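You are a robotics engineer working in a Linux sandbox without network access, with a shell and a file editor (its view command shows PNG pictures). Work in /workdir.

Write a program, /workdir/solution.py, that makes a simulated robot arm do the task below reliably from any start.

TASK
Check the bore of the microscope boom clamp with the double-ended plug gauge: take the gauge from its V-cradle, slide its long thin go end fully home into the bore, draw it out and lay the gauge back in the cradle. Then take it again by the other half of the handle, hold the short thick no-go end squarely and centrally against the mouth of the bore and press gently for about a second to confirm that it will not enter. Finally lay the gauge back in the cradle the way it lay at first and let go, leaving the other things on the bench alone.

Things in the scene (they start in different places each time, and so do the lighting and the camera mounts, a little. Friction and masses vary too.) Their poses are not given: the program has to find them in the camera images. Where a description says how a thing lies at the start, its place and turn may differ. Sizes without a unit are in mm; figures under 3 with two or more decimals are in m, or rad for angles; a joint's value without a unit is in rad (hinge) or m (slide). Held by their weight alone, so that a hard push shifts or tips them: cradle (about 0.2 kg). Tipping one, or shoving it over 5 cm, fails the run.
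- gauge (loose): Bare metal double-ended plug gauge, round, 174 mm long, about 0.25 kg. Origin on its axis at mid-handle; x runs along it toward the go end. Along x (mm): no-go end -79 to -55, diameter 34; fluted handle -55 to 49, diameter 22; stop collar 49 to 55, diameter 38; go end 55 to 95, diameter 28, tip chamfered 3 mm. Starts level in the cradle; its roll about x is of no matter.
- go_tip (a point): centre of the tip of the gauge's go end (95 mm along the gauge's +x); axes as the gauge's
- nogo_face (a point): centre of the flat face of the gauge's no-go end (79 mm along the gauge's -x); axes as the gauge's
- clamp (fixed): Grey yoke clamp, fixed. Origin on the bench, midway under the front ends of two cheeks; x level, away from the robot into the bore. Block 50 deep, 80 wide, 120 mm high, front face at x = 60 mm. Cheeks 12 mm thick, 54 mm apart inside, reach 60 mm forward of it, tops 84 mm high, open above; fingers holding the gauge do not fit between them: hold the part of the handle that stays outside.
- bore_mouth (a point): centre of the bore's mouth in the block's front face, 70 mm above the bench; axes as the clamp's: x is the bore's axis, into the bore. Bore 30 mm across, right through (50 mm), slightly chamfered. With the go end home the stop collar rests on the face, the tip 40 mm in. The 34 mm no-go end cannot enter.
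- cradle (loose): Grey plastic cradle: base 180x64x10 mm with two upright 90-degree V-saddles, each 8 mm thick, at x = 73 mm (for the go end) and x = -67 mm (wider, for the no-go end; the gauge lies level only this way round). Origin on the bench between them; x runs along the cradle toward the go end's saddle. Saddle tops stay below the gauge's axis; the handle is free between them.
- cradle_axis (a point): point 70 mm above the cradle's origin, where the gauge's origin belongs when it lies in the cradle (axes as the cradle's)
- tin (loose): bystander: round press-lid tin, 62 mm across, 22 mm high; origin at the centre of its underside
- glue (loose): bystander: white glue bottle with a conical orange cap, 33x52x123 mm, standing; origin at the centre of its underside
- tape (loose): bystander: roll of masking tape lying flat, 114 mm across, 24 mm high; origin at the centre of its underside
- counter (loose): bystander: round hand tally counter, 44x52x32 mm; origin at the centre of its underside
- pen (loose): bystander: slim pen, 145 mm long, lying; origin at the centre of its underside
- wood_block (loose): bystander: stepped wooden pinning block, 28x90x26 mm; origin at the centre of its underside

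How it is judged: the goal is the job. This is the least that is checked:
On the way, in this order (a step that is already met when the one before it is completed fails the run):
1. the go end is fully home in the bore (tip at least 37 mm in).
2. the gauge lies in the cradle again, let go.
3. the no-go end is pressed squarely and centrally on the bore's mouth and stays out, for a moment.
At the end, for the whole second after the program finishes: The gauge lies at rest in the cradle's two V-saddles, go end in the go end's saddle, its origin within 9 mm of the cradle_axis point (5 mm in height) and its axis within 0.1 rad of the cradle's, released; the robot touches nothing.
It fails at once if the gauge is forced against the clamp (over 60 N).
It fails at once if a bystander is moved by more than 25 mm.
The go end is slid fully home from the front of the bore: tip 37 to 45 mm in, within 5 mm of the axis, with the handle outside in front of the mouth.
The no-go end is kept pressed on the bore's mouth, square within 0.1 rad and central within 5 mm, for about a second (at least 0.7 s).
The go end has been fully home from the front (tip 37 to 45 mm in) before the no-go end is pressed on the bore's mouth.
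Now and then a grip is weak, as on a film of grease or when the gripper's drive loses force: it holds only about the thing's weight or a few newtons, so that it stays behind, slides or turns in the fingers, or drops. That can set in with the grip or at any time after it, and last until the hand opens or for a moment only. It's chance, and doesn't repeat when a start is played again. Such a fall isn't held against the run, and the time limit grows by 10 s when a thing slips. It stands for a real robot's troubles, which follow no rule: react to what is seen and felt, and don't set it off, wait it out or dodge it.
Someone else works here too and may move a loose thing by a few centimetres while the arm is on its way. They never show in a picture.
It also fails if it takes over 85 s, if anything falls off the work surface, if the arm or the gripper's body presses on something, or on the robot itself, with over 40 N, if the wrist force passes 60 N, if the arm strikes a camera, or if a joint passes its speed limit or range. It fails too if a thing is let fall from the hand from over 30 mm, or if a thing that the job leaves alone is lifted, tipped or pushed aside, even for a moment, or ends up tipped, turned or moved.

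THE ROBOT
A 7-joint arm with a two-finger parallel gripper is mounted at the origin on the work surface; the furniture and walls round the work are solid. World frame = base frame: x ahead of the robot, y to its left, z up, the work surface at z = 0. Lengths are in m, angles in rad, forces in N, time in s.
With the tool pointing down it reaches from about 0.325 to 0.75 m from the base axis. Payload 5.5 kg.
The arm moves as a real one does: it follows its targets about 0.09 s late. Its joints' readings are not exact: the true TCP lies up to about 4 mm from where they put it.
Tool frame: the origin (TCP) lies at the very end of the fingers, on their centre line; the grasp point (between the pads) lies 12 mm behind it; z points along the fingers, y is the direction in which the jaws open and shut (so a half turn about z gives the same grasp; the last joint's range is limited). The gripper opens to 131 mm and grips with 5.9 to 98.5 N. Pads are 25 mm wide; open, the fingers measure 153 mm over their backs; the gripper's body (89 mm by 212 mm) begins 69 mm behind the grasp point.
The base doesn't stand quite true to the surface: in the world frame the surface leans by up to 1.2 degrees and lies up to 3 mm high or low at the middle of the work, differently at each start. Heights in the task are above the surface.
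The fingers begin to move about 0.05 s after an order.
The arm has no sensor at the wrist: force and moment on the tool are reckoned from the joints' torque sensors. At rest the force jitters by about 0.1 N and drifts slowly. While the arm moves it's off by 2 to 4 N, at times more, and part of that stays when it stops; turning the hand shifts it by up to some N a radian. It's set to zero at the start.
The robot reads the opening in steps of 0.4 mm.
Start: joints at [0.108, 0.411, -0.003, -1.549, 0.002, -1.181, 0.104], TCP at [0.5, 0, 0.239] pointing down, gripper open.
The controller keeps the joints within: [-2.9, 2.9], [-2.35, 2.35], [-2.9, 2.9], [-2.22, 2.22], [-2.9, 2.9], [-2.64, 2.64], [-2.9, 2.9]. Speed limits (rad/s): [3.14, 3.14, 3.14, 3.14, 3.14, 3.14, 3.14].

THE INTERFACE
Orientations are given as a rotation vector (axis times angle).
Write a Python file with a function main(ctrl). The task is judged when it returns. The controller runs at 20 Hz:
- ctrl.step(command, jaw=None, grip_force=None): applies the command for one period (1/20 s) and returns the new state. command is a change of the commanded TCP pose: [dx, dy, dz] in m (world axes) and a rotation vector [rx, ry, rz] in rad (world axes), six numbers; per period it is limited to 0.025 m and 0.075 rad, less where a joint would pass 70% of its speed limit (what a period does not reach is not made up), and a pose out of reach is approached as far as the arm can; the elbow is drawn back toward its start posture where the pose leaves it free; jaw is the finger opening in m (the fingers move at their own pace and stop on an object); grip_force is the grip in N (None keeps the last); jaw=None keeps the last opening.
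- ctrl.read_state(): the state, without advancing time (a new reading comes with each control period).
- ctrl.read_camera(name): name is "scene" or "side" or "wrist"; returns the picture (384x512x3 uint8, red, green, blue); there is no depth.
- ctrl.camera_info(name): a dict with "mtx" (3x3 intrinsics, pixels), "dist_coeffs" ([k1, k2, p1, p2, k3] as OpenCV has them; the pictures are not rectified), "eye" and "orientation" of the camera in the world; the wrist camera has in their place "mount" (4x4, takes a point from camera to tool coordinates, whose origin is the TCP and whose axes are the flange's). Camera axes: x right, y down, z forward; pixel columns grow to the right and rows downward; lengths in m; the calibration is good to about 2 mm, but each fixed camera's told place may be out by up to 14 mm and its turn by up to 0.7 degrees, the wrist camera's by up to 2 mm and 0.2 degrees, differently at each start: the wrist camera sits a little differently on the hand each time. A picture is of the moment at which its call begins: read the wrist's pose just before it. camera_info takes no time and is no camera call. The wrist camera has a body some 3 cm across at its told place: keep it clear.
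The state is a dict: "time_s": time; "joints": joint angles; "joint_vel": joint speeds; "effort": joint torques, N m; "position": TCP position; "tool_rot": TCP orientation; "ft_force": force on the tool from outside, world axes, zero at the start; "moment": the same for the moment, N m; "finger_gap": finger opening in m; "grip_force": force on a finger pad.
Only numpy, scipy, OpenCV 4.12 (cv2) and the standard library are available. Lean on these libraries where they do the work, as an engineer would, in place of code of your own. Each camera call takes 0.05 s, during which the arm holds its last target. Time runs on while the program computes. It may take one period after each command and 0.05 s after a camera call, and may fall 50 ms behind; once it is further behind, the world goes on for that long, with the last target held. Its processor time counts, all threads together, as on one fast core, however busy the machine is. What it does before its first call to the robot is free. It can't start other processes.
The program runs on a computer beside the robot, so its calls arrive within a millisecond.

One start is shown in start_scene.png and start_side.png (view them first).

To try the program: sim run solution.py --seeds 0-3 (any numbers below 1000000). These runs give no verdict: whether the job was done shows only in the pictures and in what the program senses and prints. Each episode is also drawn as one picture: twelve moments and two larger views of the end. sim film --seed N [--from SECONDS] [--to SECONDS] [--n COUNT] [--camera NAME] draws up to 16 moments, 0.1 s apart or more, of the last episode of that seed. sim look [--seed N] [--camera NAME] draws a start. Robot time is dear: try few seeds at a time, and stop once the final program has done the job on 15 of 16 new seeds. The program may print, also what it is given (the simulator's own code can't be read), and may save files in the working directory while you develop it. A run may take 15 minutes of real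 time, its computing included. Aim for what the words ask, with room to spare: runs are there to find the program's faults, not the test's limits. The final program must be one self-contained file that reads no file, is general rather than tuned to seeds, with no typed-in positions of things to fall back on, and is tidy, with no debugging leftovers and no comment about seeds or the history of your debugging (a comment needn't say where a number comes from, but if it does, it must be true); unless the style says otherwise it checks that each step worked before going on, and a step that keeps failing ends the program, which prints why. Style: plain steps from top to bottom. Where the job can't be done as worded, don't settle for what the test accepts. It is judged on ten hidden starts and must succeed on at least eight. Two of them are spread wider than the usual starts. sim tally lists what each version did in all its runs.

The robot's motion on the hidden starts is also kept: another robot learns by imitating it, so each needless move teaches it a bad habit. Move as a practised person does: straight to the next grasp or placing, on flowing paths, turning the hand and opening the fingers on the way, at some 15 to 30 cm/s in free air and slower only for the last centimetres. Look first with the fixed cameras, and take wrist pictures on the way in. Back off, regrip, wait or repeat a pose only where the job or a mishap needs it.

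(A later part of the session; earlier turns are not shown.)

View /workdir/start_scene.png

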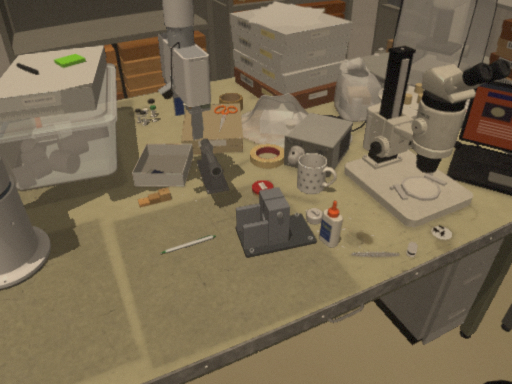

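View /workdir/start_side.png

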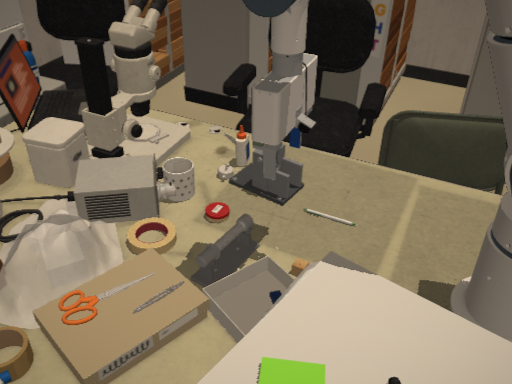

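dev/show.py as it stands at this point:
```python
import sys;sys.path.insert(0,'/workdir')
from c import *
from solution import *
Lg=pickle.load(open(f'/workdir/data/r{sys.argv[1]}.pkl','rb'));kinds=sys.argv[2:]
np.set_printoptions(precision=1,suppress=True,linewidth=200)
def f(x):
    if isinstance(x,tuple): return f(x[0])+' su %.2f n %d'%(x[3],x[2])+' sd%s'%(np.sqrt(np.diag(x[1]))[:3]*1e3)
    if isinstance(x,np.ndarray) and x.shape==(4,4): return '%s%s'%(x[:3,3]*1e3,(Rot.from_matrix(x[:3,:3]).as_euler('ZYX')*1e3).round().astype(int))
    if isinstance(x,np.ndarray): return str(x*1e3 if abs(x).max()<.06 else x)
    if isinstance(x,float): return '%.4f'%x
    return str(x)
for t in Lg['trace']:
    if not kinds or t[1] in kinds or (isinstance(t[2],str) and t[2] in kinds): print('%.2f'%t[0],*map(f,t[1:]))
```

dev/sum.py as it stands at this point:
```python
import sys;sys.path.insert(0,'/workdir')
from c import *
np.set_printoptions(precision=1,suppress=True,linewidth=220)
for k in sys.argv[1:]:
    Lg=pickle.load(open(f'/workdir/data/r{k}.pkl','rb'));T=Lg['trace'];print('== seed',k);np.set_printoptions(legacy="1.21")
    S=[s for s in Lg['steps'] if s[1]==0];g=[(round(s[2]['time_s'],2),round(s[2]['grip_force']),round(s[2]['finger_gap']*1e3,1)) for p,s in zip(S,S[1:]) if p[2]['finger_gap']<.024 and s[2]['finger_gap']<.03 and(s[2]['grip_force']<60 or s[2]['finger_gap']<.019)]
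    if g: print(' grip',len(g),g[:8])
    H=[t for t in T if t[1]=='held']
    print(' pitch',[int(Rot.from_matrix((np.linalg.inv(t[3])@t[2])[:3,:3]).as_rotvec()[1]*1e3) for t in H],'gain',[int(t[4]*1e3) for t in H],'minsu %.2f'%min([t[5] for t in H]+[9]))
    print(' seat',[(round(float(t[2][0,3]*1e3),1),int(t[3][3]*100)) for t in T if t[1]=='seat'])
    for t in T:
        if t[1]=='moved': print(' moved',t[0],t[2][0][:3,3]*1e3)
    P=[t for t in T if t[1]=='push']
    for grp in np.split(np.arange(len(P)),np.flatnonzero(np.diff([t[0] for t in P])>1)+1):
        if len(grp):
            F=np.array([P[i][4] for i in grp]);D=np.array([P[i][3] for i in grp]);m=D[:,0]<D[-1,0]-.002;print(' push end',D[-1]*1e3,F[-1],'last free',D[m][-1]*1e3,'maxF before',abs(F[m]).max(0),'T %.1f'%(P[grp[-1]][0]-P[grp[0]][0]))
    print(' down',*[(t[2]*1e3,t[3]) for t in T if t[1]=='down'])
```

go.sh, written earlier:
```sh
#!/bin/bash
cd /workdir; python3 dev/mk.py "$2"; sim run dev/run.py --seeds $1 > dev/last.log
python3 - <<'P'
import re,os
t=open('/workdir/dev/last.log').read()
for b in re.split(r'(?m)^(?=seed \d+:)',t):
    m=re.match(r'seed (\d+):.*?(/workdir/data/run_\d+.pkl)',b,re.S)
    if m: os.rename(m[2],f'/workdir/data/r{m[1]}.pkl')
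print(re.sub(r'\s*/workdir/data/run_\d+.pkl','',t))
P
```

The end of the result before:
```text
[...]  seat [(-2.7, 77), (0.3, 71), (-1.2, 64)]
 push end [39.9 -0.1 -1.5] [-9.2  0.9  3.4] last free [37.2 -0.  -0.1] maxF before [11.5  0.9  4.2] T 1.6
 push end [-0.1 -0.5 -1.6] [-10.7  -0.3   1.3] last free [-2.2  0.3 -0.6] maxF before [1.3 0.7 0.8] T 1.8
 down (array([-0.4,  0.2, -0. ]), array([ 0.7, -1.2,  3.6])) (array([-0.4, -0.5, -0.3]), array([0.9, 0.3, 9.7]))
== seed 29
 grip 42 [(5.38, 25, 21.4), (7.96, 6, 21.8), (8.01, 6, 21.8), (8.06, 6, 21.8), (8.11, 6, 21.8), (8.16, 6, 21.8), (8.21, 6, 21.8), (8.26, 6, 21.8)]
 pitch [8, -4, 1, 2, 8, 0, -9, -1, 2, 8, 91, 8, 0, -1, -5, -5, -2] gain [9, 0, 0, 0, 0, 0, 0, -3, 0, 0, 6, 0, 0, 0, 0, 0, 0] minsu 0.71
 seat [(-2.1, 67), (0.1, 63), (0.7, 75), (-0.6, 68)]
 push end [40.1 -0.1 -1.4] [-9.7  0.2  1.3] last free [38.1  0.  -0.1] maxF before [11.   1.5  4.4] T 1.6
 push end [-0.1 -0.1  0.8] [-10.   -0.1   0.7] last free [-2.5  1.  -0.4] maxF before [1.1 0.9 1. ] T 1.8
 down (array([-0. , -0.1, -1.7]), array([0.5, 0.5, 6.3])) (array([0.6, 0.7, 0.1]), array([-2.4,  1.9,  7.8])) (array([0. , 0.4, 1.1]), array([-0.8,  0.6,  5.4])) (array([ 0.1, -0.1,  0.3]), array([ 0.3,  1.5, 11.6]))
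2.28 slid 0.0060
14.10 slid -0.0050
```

```bash
cd /workdir/dev; python3 show.py 26 cradle moved around seat down review| tail -22; for k in 28 29; do echo; python3 show.py $k clamp grasp review;  python3 show.py $k push | head -32; done; python3 show.py 28 cradle slid seat down; python3 show.py 29 cradle slid seat down
```

View /workdir/pics/film_59_29.png

```text
7.01 track cradle [ 558.3 -260.5   -3.3][1861    6   -6] su 1.00 n 65 sd[0.4 0.2 0.7]
7.51 track cradle [ 556.7 -260.9   -3. ][1856    6   -6] su 1.00 n 66 sd[0.4 0.2 0.7]
8.26 around 0.0 0.0 [567.3  78.6  -4.4][-428    7   -2] su 0.00 n 0 sd[4. 4. 2.]
13.31 around 0.0 0.0 [ 556.7 -260.9   -3. ][1437    6   -6] su 0.00 n 0 sd[4. 4. 2.]
13.81 around -0.014778372 0.031666674 [ 557.6 -265.2   -3.6][1850    6   -6] su 0.60 n 35 sd[1.4 1.6 1.7]
15.31 track cradle [ 555.2 -261.4   -2.9][1858    6   -6] su 0.98 n 45 sd[1.5 0.2 0.9]
15.81 track cradle [ 556.2 -261.3   -3.5][1856    6   -6] su 1.00 n 66 sd[0.4 0.2 0.8]
16.46 down [-0.1 -0.1  0.3] [1.2 0.5 3.7]
17.31 track cradle [ 554.7 -261.    -2.8][1852    7   -5] su 0.99 n 102 sd[0.4 0.1 0.7]
17.31 seat [-0.8 -0.8  0.4][1 0 0] [ 555.2 -261.2   67.6][1853    7   -5] su 0.45 n 178 sd[0.2 0.2 0.5]
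19.61 track cradle [ 555.5 -259.4   -2.7][1851    7   -5] su 1.00 n 109 sd[0.3 0.1 0.7]
19.61 seat [-0.  -0.1 -0. ][-2  0  0] [ 555.2 -259.    67.3][1849    7   -5] su 0.55 n 138 sd[0.3 0.2 0.6]
19.91 track cradle [ 555.1 -258.4   -3.4][1857    7   -5] su 0.99 n 100 sd[0.3 0.1 0.7]
20.56 track cradle [ 554.3 -259.5   -2.9][1859    8   -5] su 0.99 n 73 sd[0.2 0.2 0.7]
25.86 around 0.0 0.0 [ 554.3 -259.5   -2.9][1440    8   -5] su 0.00 n 0 sd[4. 4. 2.]
26.41 around -0.122578494 0.034166675 [ 551.8 -268.1   -2.6][1856    8   -5] su 0.62 n 50 sd[1.2 1.3 1.8]
26.41 moved [ 551.8 -268.1   -2.6][1856    8   -5] su 0.62 n 50 sd[1.2 1.3 1.8]
27.71 track cradle [ 552.8 -261.5   -2.8][1855    8   -5] su 0.76 n 54 sd[0.6 0.2 0.9]
28.21 track cradle [ 553.6 -260.    -3.3][1857    8   -5] su 1.00 n 50 sd[0.7 0.2 0.8]
28.86 down [-0.1 -0.4 -0.3] [0.7 2.2 9.7]
29.91 track cradle [ 552.2 -260.3   -2.9][1857    8   -5] su 1.00 n 106 sd[0.3 0.2 0.8]
29.91 seat [-0.1 -0.6 -0. ][-3  0  0] [ 552.2 -259.8   67.1][1854    7   -5] su 0.67 n 169 sd[0.3 0.2 0.6]

0.44 locate clamp 0.7343843 [ 588.6 -240.     2.5][-89  -8   1] su 0.61 n 287 sd[0.2 1.1 2.1]
3.15 grasp [ 28.8  -0.8 -13.3][   5    0 3141]
3.90 track clamp [ 587.3 -237.3    0.3][-95  -6   0] su 0.81 n 177 sd[0.5 0.7 1.1]
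4.90 track clamp [ 587.9 -237.1    0.1][-94  -7  -3] su 0.97 n 92 sd[0.3 0.3 0.7]
5.40 track clamp [ 588.4 -236.9   -0.4][-94  -7  -4] su 0.86 n 118 sd[0.3 0.2 0.5]
15.05 grasp [ 13.4  -0.4 -14.7][3141    0 3140]
5.70 push -0.0120 [-14.2   0.3  -0.2] [-0.2 -0.1 -0.4] [0. 0. 0.]
5.75 push -0.0100 [-13.9  -0.   -0.3] [ 0.1 -0.4  0.6] [0. 0. 0.]
5.80 push -0.0080 [-13.4  -0.4  -0.5] [ 0.6 -0.5  0.6] [0. 0. 0.]
5.85 push -0.0060 [-13.   -0.4  -1. ] [-1.   0.3 -0.3] [0.  0.  0.1]
5.90 push -0.0040 [-10.7  -0.2  -1. ] [-0.2  0.3 -0.4] [0.  0.1 0.2]
5.95 push -0.0020 [-8.1  0.  -0.7] [-0.2  0.2 -0.3] [0.  0.1 0.3]
6.00 push 0.0000 [-5.5  0.1 -0.4] [ 0.4 -0.2  0.5] [0.  0.  0.4]
6.05 push 0.0020 [-3.4  0.1 -0.3] [-0.3 -0.1 -0.2] [0.  0.  0.4]
6.10 push 0.0040 [-1.4  0.1 -0.3] [ 0.1 -0.6 -0.3] [0.  0.  0.4]
6.15 push 0.0060 [ 0.6  0.  -0.3] [ 0.5 -0.4 -0.9] [0.  0.  0.4]
6.20 push 0.0095 [ 2.5  0.  -0.3] [-0.8 -0.6  0.9] [0.  0.  0.4]
6.25 push 0.0101 [ 3.3  0.  -0.7] [-5.5  0.2  2.2] [0.  0.  0.5]
6.30 push 0.0099 [ 3.6 -0.1 -1.5] [-11.5   0.8   4.2] [0.  0.  0.7]
6.35 push 0.0134 [ 8.9 -0.3 -0.6] [ 3.6  0.3 -0.2] [0.  0.  0.7]
6.40 push 0.0169 [10.4  0.4 -0. ] [-0.3  0.9 -1.2] [0.  0.  0.7]
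6.45 push 0.0204 [11.8  0.1  0.2] [-0.7  0.3 -1. ] [0.  0.  0.7]
6.50 push 0.0239 [14.4 -0.3  0.5] [-1.1  0.1 -0.3] [0.  0.  0.7]
6.55 push 0.0274 [18.4 -0.3  0.6] [ 0.3  0.  -0.5] [0.  0.  0.7]
6.60 push 0.0305 [22.3  0.   0.4] [ 0.   0.4 -0.2] [0.  0.  0.7]
6.65 push 0.0329 [25.7  0.1  0.2] [-0.1  0.4  0.1] [0.  0.  0.7]
6.70 push 0.0347 [28.9  0.1 -0. ] [-0.   0.6  0.5] [0.  0.  0.7]
6.75 push 0.0360 [31.8  0.1 -0.1] [-0.3  0.7  1.1] [0.  0.  0.7]
6.80 push 0.0370 [33.9  0.1 -0.2] [-0.5  0.3  1.3] [0.  0.  0.7]
6.85 push 0.0379 [35.3  0.1 -0.2] [-0.5  0.8  1. ] [0.  0.  0.7]
6.90 push 0.0388 [36.3  0.  -0.2] [-0.8  0.8  1. ] [0.  0.  0.7]
6.95 push 0.0397 [37.2 -0.  -0.1] [-1.   0.5  1. ] [0.  0.  0.7]
7.00 push 0.0406 [38.1 -0.1  0.1] [-0.7  0.7  0.7] [0.  0.  0.7]
7.05 push 0.0415 [39.  -0.   0.2] [-0.2  0.9  0.6] [0.  0.  0.7]
7.10 push 0.0424 [39.7 -0.   0.1] [-1.9  0.4  1.3] [0.  0.  0.7]
7.15 push 0.0432 [39.8 -0.  -0.3] [-3.6  0.8  1.8] [0.  0.  0.7]
7.20 push 0.0437 [39.8 -0.1 -0.7] [-5.9  1.   2.6] [0.  0.  0.8]
7.25 push 0.0440 [39.9 -0.1 -1.1] [-8.1  1.   3. ] [0.  0.  0.9]

0.45 locate clamp 1.3288584 [464.2 -20.   -0.8][-186   -1  -22] su 0.88 n 314 sd[0.2 0.3 0.8]
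3.62 grasp [ 27.7  -0.3 -14.1][   4   -1 3140]
4.38 track clamp [462.6 -18.5  -0.9][-183   -1  -22] su 0.61 n 23 sd[1.  1.8 2.7]
5.66 review [ 26.6  -0.  -10.8][   2 -133 3141] [452.6 -79.2 158.3][420 126 -20] su 0.84 n 135 sd[0.2 0.2 1. ]
9.61 grasp [ 28.   -0.4 -13.9][   -1    -1 -3141]
10.36 track clamp [462.3 -17.8  -0.6][-181   -1  -22] su 0.67 n 24 sd[1.  1.8 2.7]
11.91 track clamp [463.9 -18.   -1.8][-190   -1  -24] su 0.87 n 121 sd[0.4 0.3 0.7]
12.41 track clamp [464.4 -18.3  -2.8][-186    0  -23] su 0.88 n 112 sd[0.3 0.2 0.5]
22.61 grasp [ 14.6   0.7 -15.1][3139   -2 3140]
24.56 grasp [ 14.    0.6 -13.6][ 3141     0 -3142]
12.71 push -0.0120 [-13.5   0.6   0.5] [ 0.2 -0.2 -0.3] [0. 0. 0.]
12.76 push -0.0100 [-13.6   0.8   0.2] [ 0.4 -0.3  0.7] [0. 0. 0.]
12.81 push -0.0080 [-13.2   0.8  -0.1] [0.5 0.5 0.2] [0. 0. 0.]
12.86 push -0.0060 [-12.8  -0.1  -0.5] [-0.7  0.   0. ] [0.  0.  0.1]
12.91 push -0.0040 [-10.9  -0.7  -0.7] [-0.7 -0.3 -0.2] [0.  0.1 0.1]
12.96 push -0.0020 [-8.1 -0.4 -0.5] [ 0.   0.1 -0.1] [0.  0.1 0.2]
13.01 push 0.0000 [-5.7 -0.2 -0.4] [-0.5 -0.3 -0.2] [0.  0.2 0.3]
13.06 push 0.0020 [-3.5 -0.  -0.4] [-0.4 -0.1 -0.2] [0.  0.2 0.3]
13.11 push 0.0040 [-1.4  0.  -0.3] [-0.1 -0.2  0.4] [0.  0.2 0.3]
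13.16 push 0.0060 [ 0.6  0.  -0.3] [ 0.1 -0.3 -0.3] [0.  0.2 0.3]
13.21 push 0.0095 [ 2.6  0.  -0.3] [-0.2 -0.  -0.4] [0.  0.2 0.3]
13.26 push 0.0101 [ 3.6  0.1 -0.7] [-5.  1.  2.] [0.  0.2 0.3]
13.31 push 0.0100 [ 3.9 -0.  -1.6] [-11.    1.5   4.4] [0.  0.2 0.6]
13.36 push 0.0135 [ 8.3  0.  -0.9] [1.3 0.  1. ] [0.  0.2 0.6]
13.41 push 0.0170 [10.5  0.  -0. ] [1.7 0.4 0.3] [0.  0.2 0.6]
13.46 push 0.0205 [11.5  0.2 -0.2] [-0.8  0.4 -0.3] [0.  0.2 0.6]
13.51 push 0.0240 [14.9  0.2  0.2] [ 0.3 -0.3  0. ] [0.  0.2 0.6]
13.56 push 0.0275 [18.7  0.2  0.4] [-0.3 -0.1 -0.3] [0.  0.2 0.6]
13.61 push 0.0306 [22.4  0.4  0.3] [-0.7  0.4 -1.3] [0.  0.2 0.6]
13.66 push 0.0330 [25.9  0.2  0.2] [-0.8  0.1 -0.2] [0.  0.2 0.6]
13.71 push 0.0347 [29.2  0.1  0. ] [-0.4  0.4  0.1] [0.  0.2 0.6]
13.76 push 0.0360 [32.  -0.  -0.1] [-0.3  0.6  0.8] [0.  0.2 0.6]
13.81 push 0.0370 [34.1 -0.  -0.1] [-0.8  0.7  0.3] [0.  0.2 0.6]
13.86 push 0.0379 [35.5 -0.1 -0.1] [-0.7  0.3 -0. ] [0.  0.2 0.6]
13.91 push 0.0388 [36.5 -0.1 -0.1] [-1.1  0.2 -0.3] [0.  0.2 0.6]
13.96 push 0.0397 [37.3 -0.  -0.1] [-0.8  0.1  0.3] [0.  0.2 0.6]
14.01 push 0.0406 [38.1  0.  -0.1] [-0.9 -0.   0.3] [0.  0.2 0.6]
14.06 push 0.0415 [39.   0.1 -0.1] [-0.5 -0.1 -0.3] [0.  0.2 0.6]
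14.11 push 0.0424 [39.9  0.2 -0.1] [-0.6 -0.3  0.1] [0.  0.2 0.6]
14.16 push 0.0433 [40.   0.1 -0.4] [-3.2 -0.3  0.2] [0.  0.2 0.6]
14.21 push 0.0438 [40.   0.1 -0.7] [-5.5 -0.2  0.7] [0.  0.2 0.6]
14.26 push 0.0441 [40.1  0.  -1.1] [-8.3  0.2  0.9] [0.  0.2 0.6]
0.80 locate cradle 1.4496294 [538.2 -83.    3.1][1230  -17   -7] su 0.65 n 363 sd[0.6 0.1 1. ]
2.00 track cradle [536.3 -79.7   1.1][1231  -17   -7] su 0.96 n 102 sd[0.5 0.2 1.2]
2.00 seat [-2.7 -0.1 -0.8][-2 -1  0] [534.6 -83.3  70.3][1229  -18   -7] su 0.77 n 206 sd[0.2 0.2 0.5]
2.50 track cradle [536.2 -79.4   0.2][1232  -15   -7] su 0.99 n 97 sd[0.4 0.1 0.8]
3.15 track cradle [534.6 -78.5  -0.2][1228  -14   -7] su 1.00 n 69 sd[0.4 0.1 0.7]
9.85 track cradle [535.2 -78.8  -0.2][1226  -14   -8] su 0.93 n 90 sd[0.9 0.2 0.8]
10.30 track cradle [535.3 -78.6  -0.3][1224  -13   -8] su 1.00 n 66 sd[0.5 0.2 0.8]
10.95 down [-0.4  0.2 -0. ] [ 0.7 -1.2  3.6]
11.75 track cradle [535.2 -78.5  -0.3][1224  -13   -7] su 1.00 n 99 sd[0.4 0.1 0.7]
14.10 slid -0.0050
14.10 track cradle [535.1 -82.4   0.1][1225  -11   -7] su 0.97 n 110 sd[0.3 0.1 0.7]
14.10 seat [ 0.3 -0.5 -0.4][2 0 0] [534.9 -82.8  69.7][1227  -10   -7] su 0.72 n 149 sd[0.3 0.2 0.6]
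14.40 track cradle [535.2 -82.1   0.4][1226   -9   -7] su 1.00 n 100 sd[0.2 0.1 0.7]
15.05 track cradle [535.4 -81.9   0.5][1226   -8   -8] su 1.00 n 72 sd[0.2 0.2 0.6]
22.20 track cradle [534.9 -82.9   0.5][1225   -8   -7] su 1.00 n 44 sd[0.4 0.3 0.9]
22.70 track cradle [535.  -82.8   0.4][1225   -7   -7] su 1.00 n 65 sd[0.3 0.2 0.8]
23.30 down [-0.4 -0.5 -0.3] [0.9 0.3 9.7]
24.35 track cradle [534.7 -82.9   0.7][1225   -7   -8] su 0.97 n 111 sd[0.3 0.2 0.8]
24.35 seat [-1.2 -0.3 -0.3][0 0 0] [534.  -84.4  70.4][1225   -7   -8] su 0.64 n 165 sd[0.4 0.2 0.6]
0.78 locate cradle 1.3484662 [ 507.6 -297.7    0.3][1873   -7    3] su 0.80 n 254 sd[1.2 0.7 2.1]
2.42 track cradle [ 506.7 -294.6    1.8][1894   -5    6] su 1.00 n 99 sd[0.5 0.2 1.2]
2.42 seat [-2.1 -0.3  0.2][1 0 0] [ 508.1 -296.7   72. ][1894   -5    6] su 0.67 n 198 sd[0.2 0.2 0.6]
2.98 track cradle [ 507.5 -293.2    1.8][1890   -2    6] su 1.00 n 92 sd[0.4 0.1 0.8]
3.62 track cradle [ 506.5 -293.4    2.2][1887   -1    6] su 1.00 n 69 sd[0.4 0.2 0.7]
7.26 track cradle [ 506.2 -293.9    2.3][1890   -1    7] su 0.96 n 46 sd[1.2 0.2 0.9]
7.61 track cradle [ 506.3 -293.5    2.1][1886    1    7] su 1.00 n 67 sd[0.6 0.2 0.8]
8.91 down [-0.  -0.1 -1.7] [0.5 0.5 6.3]
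9.16 track cradle [ 506.2 -293.5    2.4][1888    2    7] su 1.00 n 62 sd[0.4 0.2 0.7]
9.61 track cradle [ 506.1 -293.6    2.6][1888    3    7] su 1.00 n 65 sd[0.4 0.2 0.7]
17.41 track cradle [ 505.7 -294.6    2.6][1891    4    7] su 1.00 n 37 sd[0.8 0.2 0.9]
17.86 track cradle [ 506.  -293.9    2.2][1888    4    7] su 1.00 n 66 sd[0.5 0.2 0.7]
18.51 down [0.6 0.7 0.1] [-2.4  1.9  7.8]
19.31 track cradle [ 505.  -293.9    3. ][1887    6    8] su 1.00 n 101 sd[0.4 0.1 0.6]
19.31 seat [ 0.1 -0.2  0.3][-1  0  0] [ 505.4 -293.1   73.3][1885    6    8] su 0.63 n 177 sd[0.2 0.2 0.5]
21.61 track cradle [ 504.4 -293.1    3.1][1884    7    8] su 0.99 n 108 sd[0.3 0.1 0.7]
21.61 seat [ 0.7 -0.1 -0.1][-1  0  0] [ 504.6 -291.7   73. ][1884    7    8] su 0.76 n 129 sd[0.3 0.2 0.6]
21.96 track cradle [ 504.4 -292.8    2.6][1891    8    8] su 1.00 n 100 sd[0.2 0.1 0.7]
22.61 track cradle [ 503.6 -293.6    3.2][1893    9    8] su 1.00 n 73 sd[0.2 0.2 0.7]
22.86 track cradle [ 503.7 -293.8    3.6][1895    9    8] su 1.00 n 74 sd[0.2 0.2 0.7]
23.81 down [0.  0.4 1.1] [-0.8  0.6  5.4]
24.06 track cradle [ 503.4 -293.7    3.6][1894   10    8] su 1.00 n 70 sd[0.2 0.2 0.7]
24.56 track cradle [ 503.  -293.9    3.7][1895   10    8] su 1.00 n 73 sd[0.2 0.2 0.7]
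31.26 track cradle [ 502.5 -295.6    3.8][1892   10    8] su 1.00 n 78 sd[0.3 0.2 0.8]
31.71 track cradle [ 503.  -294.5    3.3][1894   10    8] su 0.98 n 52 sd[0.7 0.2 0.8]
32.26 down [ 0.1 -0.1  0.3] [ 0.3  1.5 11.6]
33.26 track cradle [ 502.1 -294.4    3.4][1894   11    8] su 0.98 n 107 sd[0.3 0.2 0.8]
33.26 seat [-0.6 -0.2 -0.3][0 0 0] [ 502.7 -294.    73.1][1894   11    8] su 0.69 n 161 sd[0.4 0.2 0.6]
```

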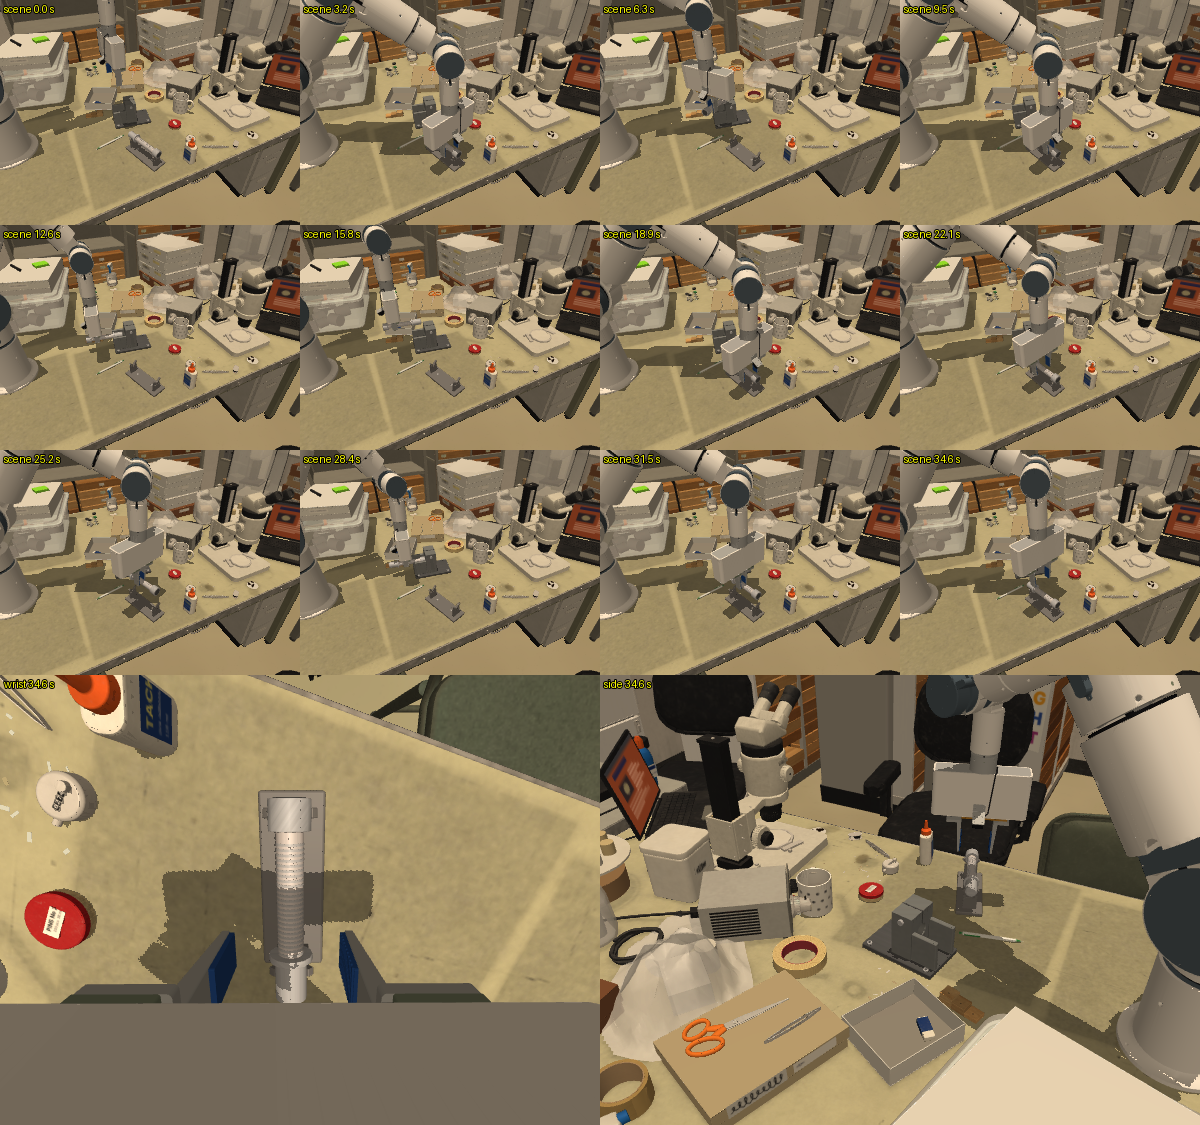

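```bash
cd /workdir; dev/go.sh 30 "inject(2,[3.6],[0.4])"; dev/go.sh 31 "inject(1,[6.6],[0.3])"; cd dev; python3 sum.py 30 31
```

```text
seed 30: ran (42.28 s, 1.78 s of it while the program computed)
  peaks (forces smoothed over 0.04 s; joint_speed as a share of its limit): {'wrist_N': 11.1, 'joint_speed': 0.48}
  printed:
    inject 2 3.6 0.4
    go end home, 40.4 mm in
    during the no-go check: the grip gave way
    no-go end stays out, 0.6 mm off centre
    done: the gauge lies in its cradle
seed 30 drawn, picture: /workdir/pics/film_60_30.png
1 run

seed 31: ran (33.8 s, 5.65 s of it while the program computed)
  peaks (forces smoothed over 0.04 s; joint_speed as a share of its limit): {'wrist_N': 45.91, 'joint_speed': 0.55}
  printed:
    inject 1 6.6 0.3
    go end home, 40.2 mm in
    while putting the gauge back: the grip gave way
    while putting the gauge back: the grip gave way
    while putting the gauge back: the hand met something on its way
    while putting the gauge back: the hand met something on its way
    while putting the gauge back: the hand met something on its way
    while putting the gauge back: the hand met something on its way
    while putting the gauge back: the hand met something on its way
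    while putting the gauge back: the hand met something on its way
    while putting the gauge back: the hand met something on its way
    while putting the gauge back: the hand met something on its way
    stopped: the gauge could not be put back in its cradle
seed 31 drawn, picture: /workdir/pics/film_61_31.png
1 run

== seed 30
 grip 8 [(20.86, 0, 5.8), (20.91, 0, 2.2), (20.96, 0, 0.7), (21.01, 0, 0.4), (21.06, 0, 0.4), (21.11, 0, 0.4), (21.16, 0, 0.4), (21.21, 0, 0.4)]
 pitch [0, -9, -1, -9, -6, 2, 1, 9, 10, 2, 26, -10, 6, -5, -9, -7, 4, -8] gain [0, -1, -7, -3, -8, 0, 0, 0, 0, 0, 2, 0, 0, 0, -1, 0, 0, 0] minsu 0.59
 seat [(-2.0, 67), (-0.7, 73), (-0.1, 70), (-0.6, 56)]
 push end [40.4  0.9 -0.2] [-9.3 -3.6  3.5] last free [37.4  0.5  0.3] maxF before [6.8 1.4 2.7] T 1.5
 push end [-1.4 -0.2 -0.3] [ 0.4  1.1 -0.1] last free [-3.6  0.4 -0.3] maxF before [1.3 0.7 0.7] T 0.5
 push end [ 0.2 -0.4 -0.6] [-10.5   0.1   1. ] last free [-2.1  0.1 -0.4] maxF before [1.2 0.5 0.6] T 1.7
 down (array([-0.1,  0.1, -0. ]), array([ 0.2, -0.1,  6.8])) (array([-0.2,  0.2, -0.7]), array([1. , 1.1, 6.9])) (array([-0.1, -0. ,  0.3]), array([-1.8,  1. ,  9.4]))
== seed 31
 pitch [0, 4, 0, -2, -2] gain [0, 6, 0, -2, 0] minsu 0.73
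 seat [(-2.6, 72)]
 moved 2.4333 [ 548.2 -316.5   -2.9]
 moved 9.9417 [ 550.  -321.    -3.2]
 push end [40.2 -0.1 -2.1] [-9.5  1.   0.8] last free [37.9  0.1 -0.3] maxF before [1.9 1.  1.1] T 1.5
 down
```

```bash
cd /workdir; sim film --seed 31 --from 9 --to 21 --n 16 --camera side; cd dev; python3 show.py 31 review choice stray moved held grasp cand around| cut -c1-170 | head -90
```

View /workdir/pics/film_61_31.png

```text
picture: /workdir/pics/part_5_31.png
2.43 around -0.004005744 0.085254185 [ 548.2 -316.5   -2.9][1806   -5  -11] su 0.79 n 347 sd[0.4 0.1 0.7]
2.43 moved [ 548.2 -316.5   -2.9][1806   -5  -11] su 0.79 n 347 sd[0.4 0.1 0.7]
3.68 grasp [ 27.3   1.7 -13.7][   0   -1 3140]
4.48 held [ 27.1   1.5 -13.7][  -2   -2 3140] [ 27.3   1.7 -13.7][   0   -1 3140] 0.00014837086 0.8306 [ 548.5 -309.9  150. ][1743  -14   -3] su 0.83 n 124 sd[0.1 0.2 0.4
4.48 around -0.004654748 0.0020153045 [478.5 -65.6  -0.4][-100  -15    1] su 0.19 n 27 sd[2.4 3.5 2. ]
6.04 held [ 27.2   1.4 -13.6][  -1   -6 3140] [ 27.1   1.5 -13.7][  -2   -1 3140] 0.0062431246 0.8000 [444.2 -41.5 155.8][-171  -16    4] su 0.82 n 116 sd[0.2 0.2 0.4]
6.54 held [ 27.    1.5 -13.8][  -1   -1 3140] [ 27.2   1.4 -13.7][  -2   -1 3140] 0.0002975464 0.7462 [439.4 -37.4  96. ][-243  -24    2] su 0.73 n 130 sd[0.2 0.2 0.4]
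9.44 held [ 27.    1.5 -13.8][   0    1 3140] [ 27.1   1.5 -13.7][  -1   -1 3140] -0.0020053536 0.7308 [439.7 -36.   73.5][-241  -16    2] su 0.74 n 129 sd[0.1 0.2 0.4]
9.44 around -0.032433078 0.0054784967 [ 529.2 -325.9   -4.2][1533   -4  -11] su 0.38 n 32 sd[1.5 2.5 1.9]
9.94 held [ 27.1   1.4 -13.8][  -1    1 3140] [ 27.1   1.5 -13.7][  -1   -1 3140] -0.0005223155 0.8154 [437.4 -39.5 149.9][-195   -7   -8] su 0.78 n 129 sd[0.1 0.2 0.4]
9.94 around -0.09985616 0.04000001 [ 550.  -321.    -3.2][1802   -5  -11] su 0.70 n 63 sd[1.  0.5 1.7]
9.94 moved [ 550.  -321.    -3.2][1802   -5  -11] su 0.70 n 63 sd[1.  0.5 1.7]
10.62 review [ 13.5   0.6 -35. ][ -14 1029 3130] [ 465.2 -124.6  183.2][  414 -1038   -42] su 0.24 n 62 sd[0.6 0.4 1.1]
13.03 cand -0.43614876 [487.9 -46.1  70.9][-231  -27    2] su 0.32 n 655 sd[0.3 0.6 0.5]
13.03 cand -0.0733824 [ 557.1 -341.9   66. ][1699  210   44] su 0.32 n 643 sd[0.5 0.3 0.6]
13.03 cand 0.028580729 [ 547.8 -304.3   66.3][1803   12  -11] su 0.26 n 708 sd[0.5 0.3 0.6]
13.03 cand 0.07435289 [ 551.6 -316.3   53.9][1778 -221   84] su 0.29 n 638 sd[0.5 0.3 0.6]
13.03 cand 0.111169614 [ 553.9 -296.3   41. ][1899 -405   67] su 0.31 n 594 sd[0.7 0.3 0.7]
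13.03 cand 0.17327353 [ 539.1 -302.7   38.4][1685 -448   38] su 0.30 n 625 sd[0.7 0.3 0.7]
13.03 cand 0.18834631 [ 533.3 -303.9   39.8][1612 -335  -45] su 0.25 n 599 sd[0.6 0.4 0.7]
13.03 cand 0.20676816 [ 551.2 -316.8   36.4][1828  381   -3] su 0.33 n 615 sd[0.4 0.4 0.8]
13.03 cand 0.24396902 [ 539.3 -301.8   35.6][1685 -357  -72] su 0.31 n 619 sd[0.5 0.3 0.6]
13.03 cand 0.24408427 [ 538.7 -299.8   37.3][1684 -420   37] su 0.30 n 619 sd[0.7 0.3 0.6]
13.08 cand 0.252111 [ 552.6 -314.6   42. ][1837  446  120] su 0.32 n 637 sd[0.3 0.4 0.6]
13.08 cand 0.2570299 [ 551.7 -315.1   41.3][1826  439   -3] su 0.35 n 638 sd[0.3 0.4 0.6]
13.08 cand 0.2852118 [ 542.6 -317.4   35.2][1976  468  -64] su 0.28 n 625 sd[0.4 0.4 0.7]
13.08 cand 0.2860511 [ 542.5 -317.5   35.7][1972  462  -65] su 0.28 n 624 sd[0.4 0.4 0.7]
13.08 cand 0.46973127 [ 442.4 -193.1   18.3][-2380  -102     5] su 0.45 n 541 sd[0.6 0.4 0.5]
13.08 cand 0.4797815 [ 461.  -172.2   16.7][-2417   -53    11] su 0.33 n 571 sd[0.7 0.3 0.5]
13.08 cand 0.5938587 [ 448.5 -191.2   25.3][757 152  -6] su 0.44 n 542 sd[0.4 0.4 0.5]
13.08 cand 0.6093989 [ 448.9 -181.    29.4][-2470   390   -38] su 0.41 n 547 sd[0.7 0.2 0.6]
13.08 cand 0.6531126 [ 444.6 -184.6   26.9][659 163 -29] su 0.48 n 586 sd[0.3 0.2 0.6]
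13.13 cand 0.79467654 [ 445.6 -183.5   30.1][ 682 -279   30] su 0.42 n 653 sd[0.4 0.2 0.5]
13.13 cand 0.8394994 [ 445.2 -184.2   26.8][ 659 -299   37] su 0.42 n 658 sd[0.5 0.2 0.5]
13.13 cand 0.9392318 [ 455.1 -177.9   16.9][-2510    85   -30] su 0.42 n 580 sd[0.4 0.2 0.6]
13.13 cand 0.95326304 [ 451.3 -180.4   14.3][-2431    68    -3] su 0.47 n 570 sd[0.5 0.2 0.4]
13.13 cand 0.9852197 [ 452.6 -178.6   15. ][-2467    29    -2] su 0.47 n 564 sd[0.5 0.2 0.5]
13.13 cand 1.4767778 [ 443.4 -187.6   13.3][677 -35   2] su 0.69 n 593 sd[0.3 0.2 0.3]
13.13 cand 1.4772491 [ 443.4 -187.5   13.3][676 -34   2] su 0.70 n 576 sd[0.3 0.2 0.3]
13.13 cand 0.9815885 [ 452.9 -178.5   14.8][-2472    31    -5] su 0.48 n 565 sd[0.5 0.2 0.5]
13.13 cand 0.9791335 [ 453.  -178.4   15. ][-2473    33    -2] su 0.46 n 567 sd[0.5 0.2 0.5]
13.13 cand 1.4754252 [ 443.4 -187.6   13.2][677 -35   2] su 0.69 n 584 sd[0.3 0.2 0.3]
13.18 cand 1.476728 [ 443.4 -187.6   13.3][677 -35   2] su 0.69 n 592 sd[0.3 0.2 0.3]
13.24 choice go 0.0070 0.0000 -7.9194
13.99 stray [ 443.4 -184.8   13.9][663 -31   2] su 0.86 n 191 sd[0.3 0.1 1. ]
14.44 stray [ 443.7 -184.2   14.8][664 -28   2] su 0.89 n 134 sd[0.2 0.2 1.3]
18.73 cand -0.32298148 [487.6 -48.   71.6][-237  -17    2] su 0.32 n 666 sd[0.3 0.4 0.7]
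18.73 cand -0.045159403 [ 500.9 -126.1   64.6][965 135  39] su 0.28 n 675 sd[0.5 0.4 0.7]
18.73 cand -0.034392852 [ 503.2 -136.7   47.6][-2496  -263    39] su 0.32 n 695 sd[0.5 0.3 0.7]
18.73 cand 0.029325467 [ 508.5 -136.    16.5][629 112  -9] su 0.32 n 646 sd[0.5 0.4 0.7]
18.73 cand 0.042068742 [ 549.9 -308.1   65.7][1803    2  -10] su 0.32 n 688 sd[0.4 0.3 0.5]
18.73 cand 0.05016073 [ 543.6 -306.4   50.8][1737 -285   12] su 0.30 n 642 sd[0.6 0.4 0.7]
18.73 cand 0.11603378 [ 503.2 -113.5   41.2][1100 -519 -127] su 0.29 n 725 sd[0.5 0.3 0.5]
18.73 cand 0.14518005 [ 541.3 -325.4   38.1][1914  437   32] su 0.35 n 659 sd[0.4 0.3 0.8]
18.73 cand 0.1470305 [ 549.9 -313.3   52.5][1800 -329   94] su 0.25 n 613 sd[0.7 0.3 0.7]
18.73 cand 0.1509271 [ 549.5 -314.6   53.4][1792 -308   -5] su 0.29 n 628 sd[0.6 0.3 0.6]
18.73 cand 0.15512529 [ 557.5 -311.2   41.2][1697  396   62] su 0.30 n 614 sd[0.4 0.4 0.8]
18.77 cand 0.15598708 [ 520.4 -127.6   10.9][-2442   -36     2] su 0.35 n 652 sd[0.4 0.4 0.8]
18.77 cand 0.16742197 [ 548.5 -317.4   35.5][1766  371   84] su 0.31 n 616 sd[0.4 0.4 0.8]
18.77 cand 0.17680301 [ 539.2 -318.6   37.7][1903  401  -86] su 0.36 n 616 sd[0.3 0.3 0.8]
18.77 cand 0.20383352 [ 551.  -316.5   35.4][1815  375   -6] su 0.34 n 610 sd[0.4 0.4 0.8]
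18.77 cand 0.2082935 [ 541.3 -308.4   46.8][1849 -295   73] su 0.30 n 621 sd[0.5 0.4 0.6]
18.77 cand 0.20833693 [ 531.1 -308.5   41. ][1720 -427  -91] su 0.28 n 582 sd[0.7 0.3 0.7]
18.77 cand 0.20937228 [511.  -96.7  59. ][-2096   499   102] su 0.34 n 677 sd[0.5 0.3 0.6]
18.77 cand 0.20992853 [ 531.5 -311.1   40.5][1714 -457  -92] su 0.31 n 565 sd[0.7 0.3 0.6]
18.77 cand 0.21372718 [ 541.1 -319.9   30.9][1937  426  -76] su 0.28 n 624 sd[0.4 0.3 0.8]
18.82 cand 0.34192473 [ 460.8 -171.    25.2][-2444  -289    25] su 0.31 n 645 sd[0.4 0.2 0.6]
18.82 cand 0.43097004 [ 453.8 -177.7   32.5][676 291 -32] su 0.35 n 619 sd[0.5 0.2 0.6]
18.82 cand 0.56759226 [ 457.8 -173.3   18.1][-2444  -127    19] su 0.39 n 648 sd[0.4 0.2 0.6]
18.82 cand 0.6491413 [ 448.1 -181.2   27.6][-2436   290   -23] su 0.36 n 642 sd[0.6 0.2 0.5]
18.82 cand 0.6929165 [ 450.9 -180.    31.5][-2471   237   -30] su 0.41 n 666 sd[0.5 0.2 0.6]
18.82 cand 0.77967656 [ 444.4 -184.5   21.2][668 170 -27] su 0.46 n 634 sd[0.4 0.2 0.6]
18.82 cand 0.9009191 [ 443.5 -185.3   23.7][ 664 -239   32] su 0.44 n 694 sd[0.3 0.2 0.6]
18.82 cand 0.90493274 [ 444.  -185.    29.1][ 665 -274   34] su 0.45 n 691 sd[0.3 0.2 0.5]
18.82 cand 1.0896059 [ 451.2 -179.5   14.6][-2454    64    -3] su 0.45 n 649 sd[0.5 0.2 0.4]
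18.82 cand 1.1090567 [ 453.4 -177.2   14.2][-2452    -5     0] su 0.46 n 629 sd[0.4 0.2 0.5]
18.88 cand 1.6245942 [ 443.2 -185.7   14.2][664 -22   1] su 0.66 n 647 sd[0.2 0.2 0.4]
18.88 cand 1.6285045 [ 443.2 -185.6   14.2][663 -15   1] su 0.66 n 655 sd[0.2 0.2 0.4]
18.88 cand 1.1175439 [ 452.5 -178.3   14.8][-2456    45    -3] su 0.45 n 643 sd[0.4 0.2 0.4]
18.88 cand 1.1016554 [ 452.4 -178.2   14.9][-2460    35     0] su 0.44 n 645 sd[0.4 0.2 0.5]
18.88 cand 1.6248894 [ 443.2 -185.7   14.1][664 -18   1] su 0.67 n 648 sd[0.2 0.2 0.4]
18.88 cand 1.6278796 [ 443.2 -185.6   14.2][663 -15   1] su 0.66 n 650 sd[0.2 0.2 0.4]
18.93 choice go 0.0070 0.0000 -7.9986
19.62 stray [ 443.4 -184.6   14.1][664 -15   1] su 0.88 n 187 sd[0.3 0.1 1. ]
20.07 stray [ 443.6 -184.3   14.9][665 -13   1] su 0.86 n 140 sd[0.2 0.2 1.2]
23.97 cand -0.39208958 [488.1 -47.7  70.3][-237   -7    2] su 0.28 n 667 sd[0.3 0.4 0.6]
23.97 cand -0.14973168 [ 544.7 -351.9   61.9][1918  297   26] su 0.30 n 707 sd[0.5 0.3 0.7]
23.97 cand -0.08640277 [ 521.6 -138.9   26.2][-2310  -415   -16] su 0.31 n 660 sd[0.6 0.4 0.6]
23.97 cand 0.025056 [ 549.8 -307.6   65.5][1804    2  -10] su 0.32 n 689 sd[0.4 0.3 0.6]
23.97 cand 0.031784795 [ 560.2 -309.3   42.6][1932 -437   57] su 0.23 n 578 sd[0.7 0.5 0.8]
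```

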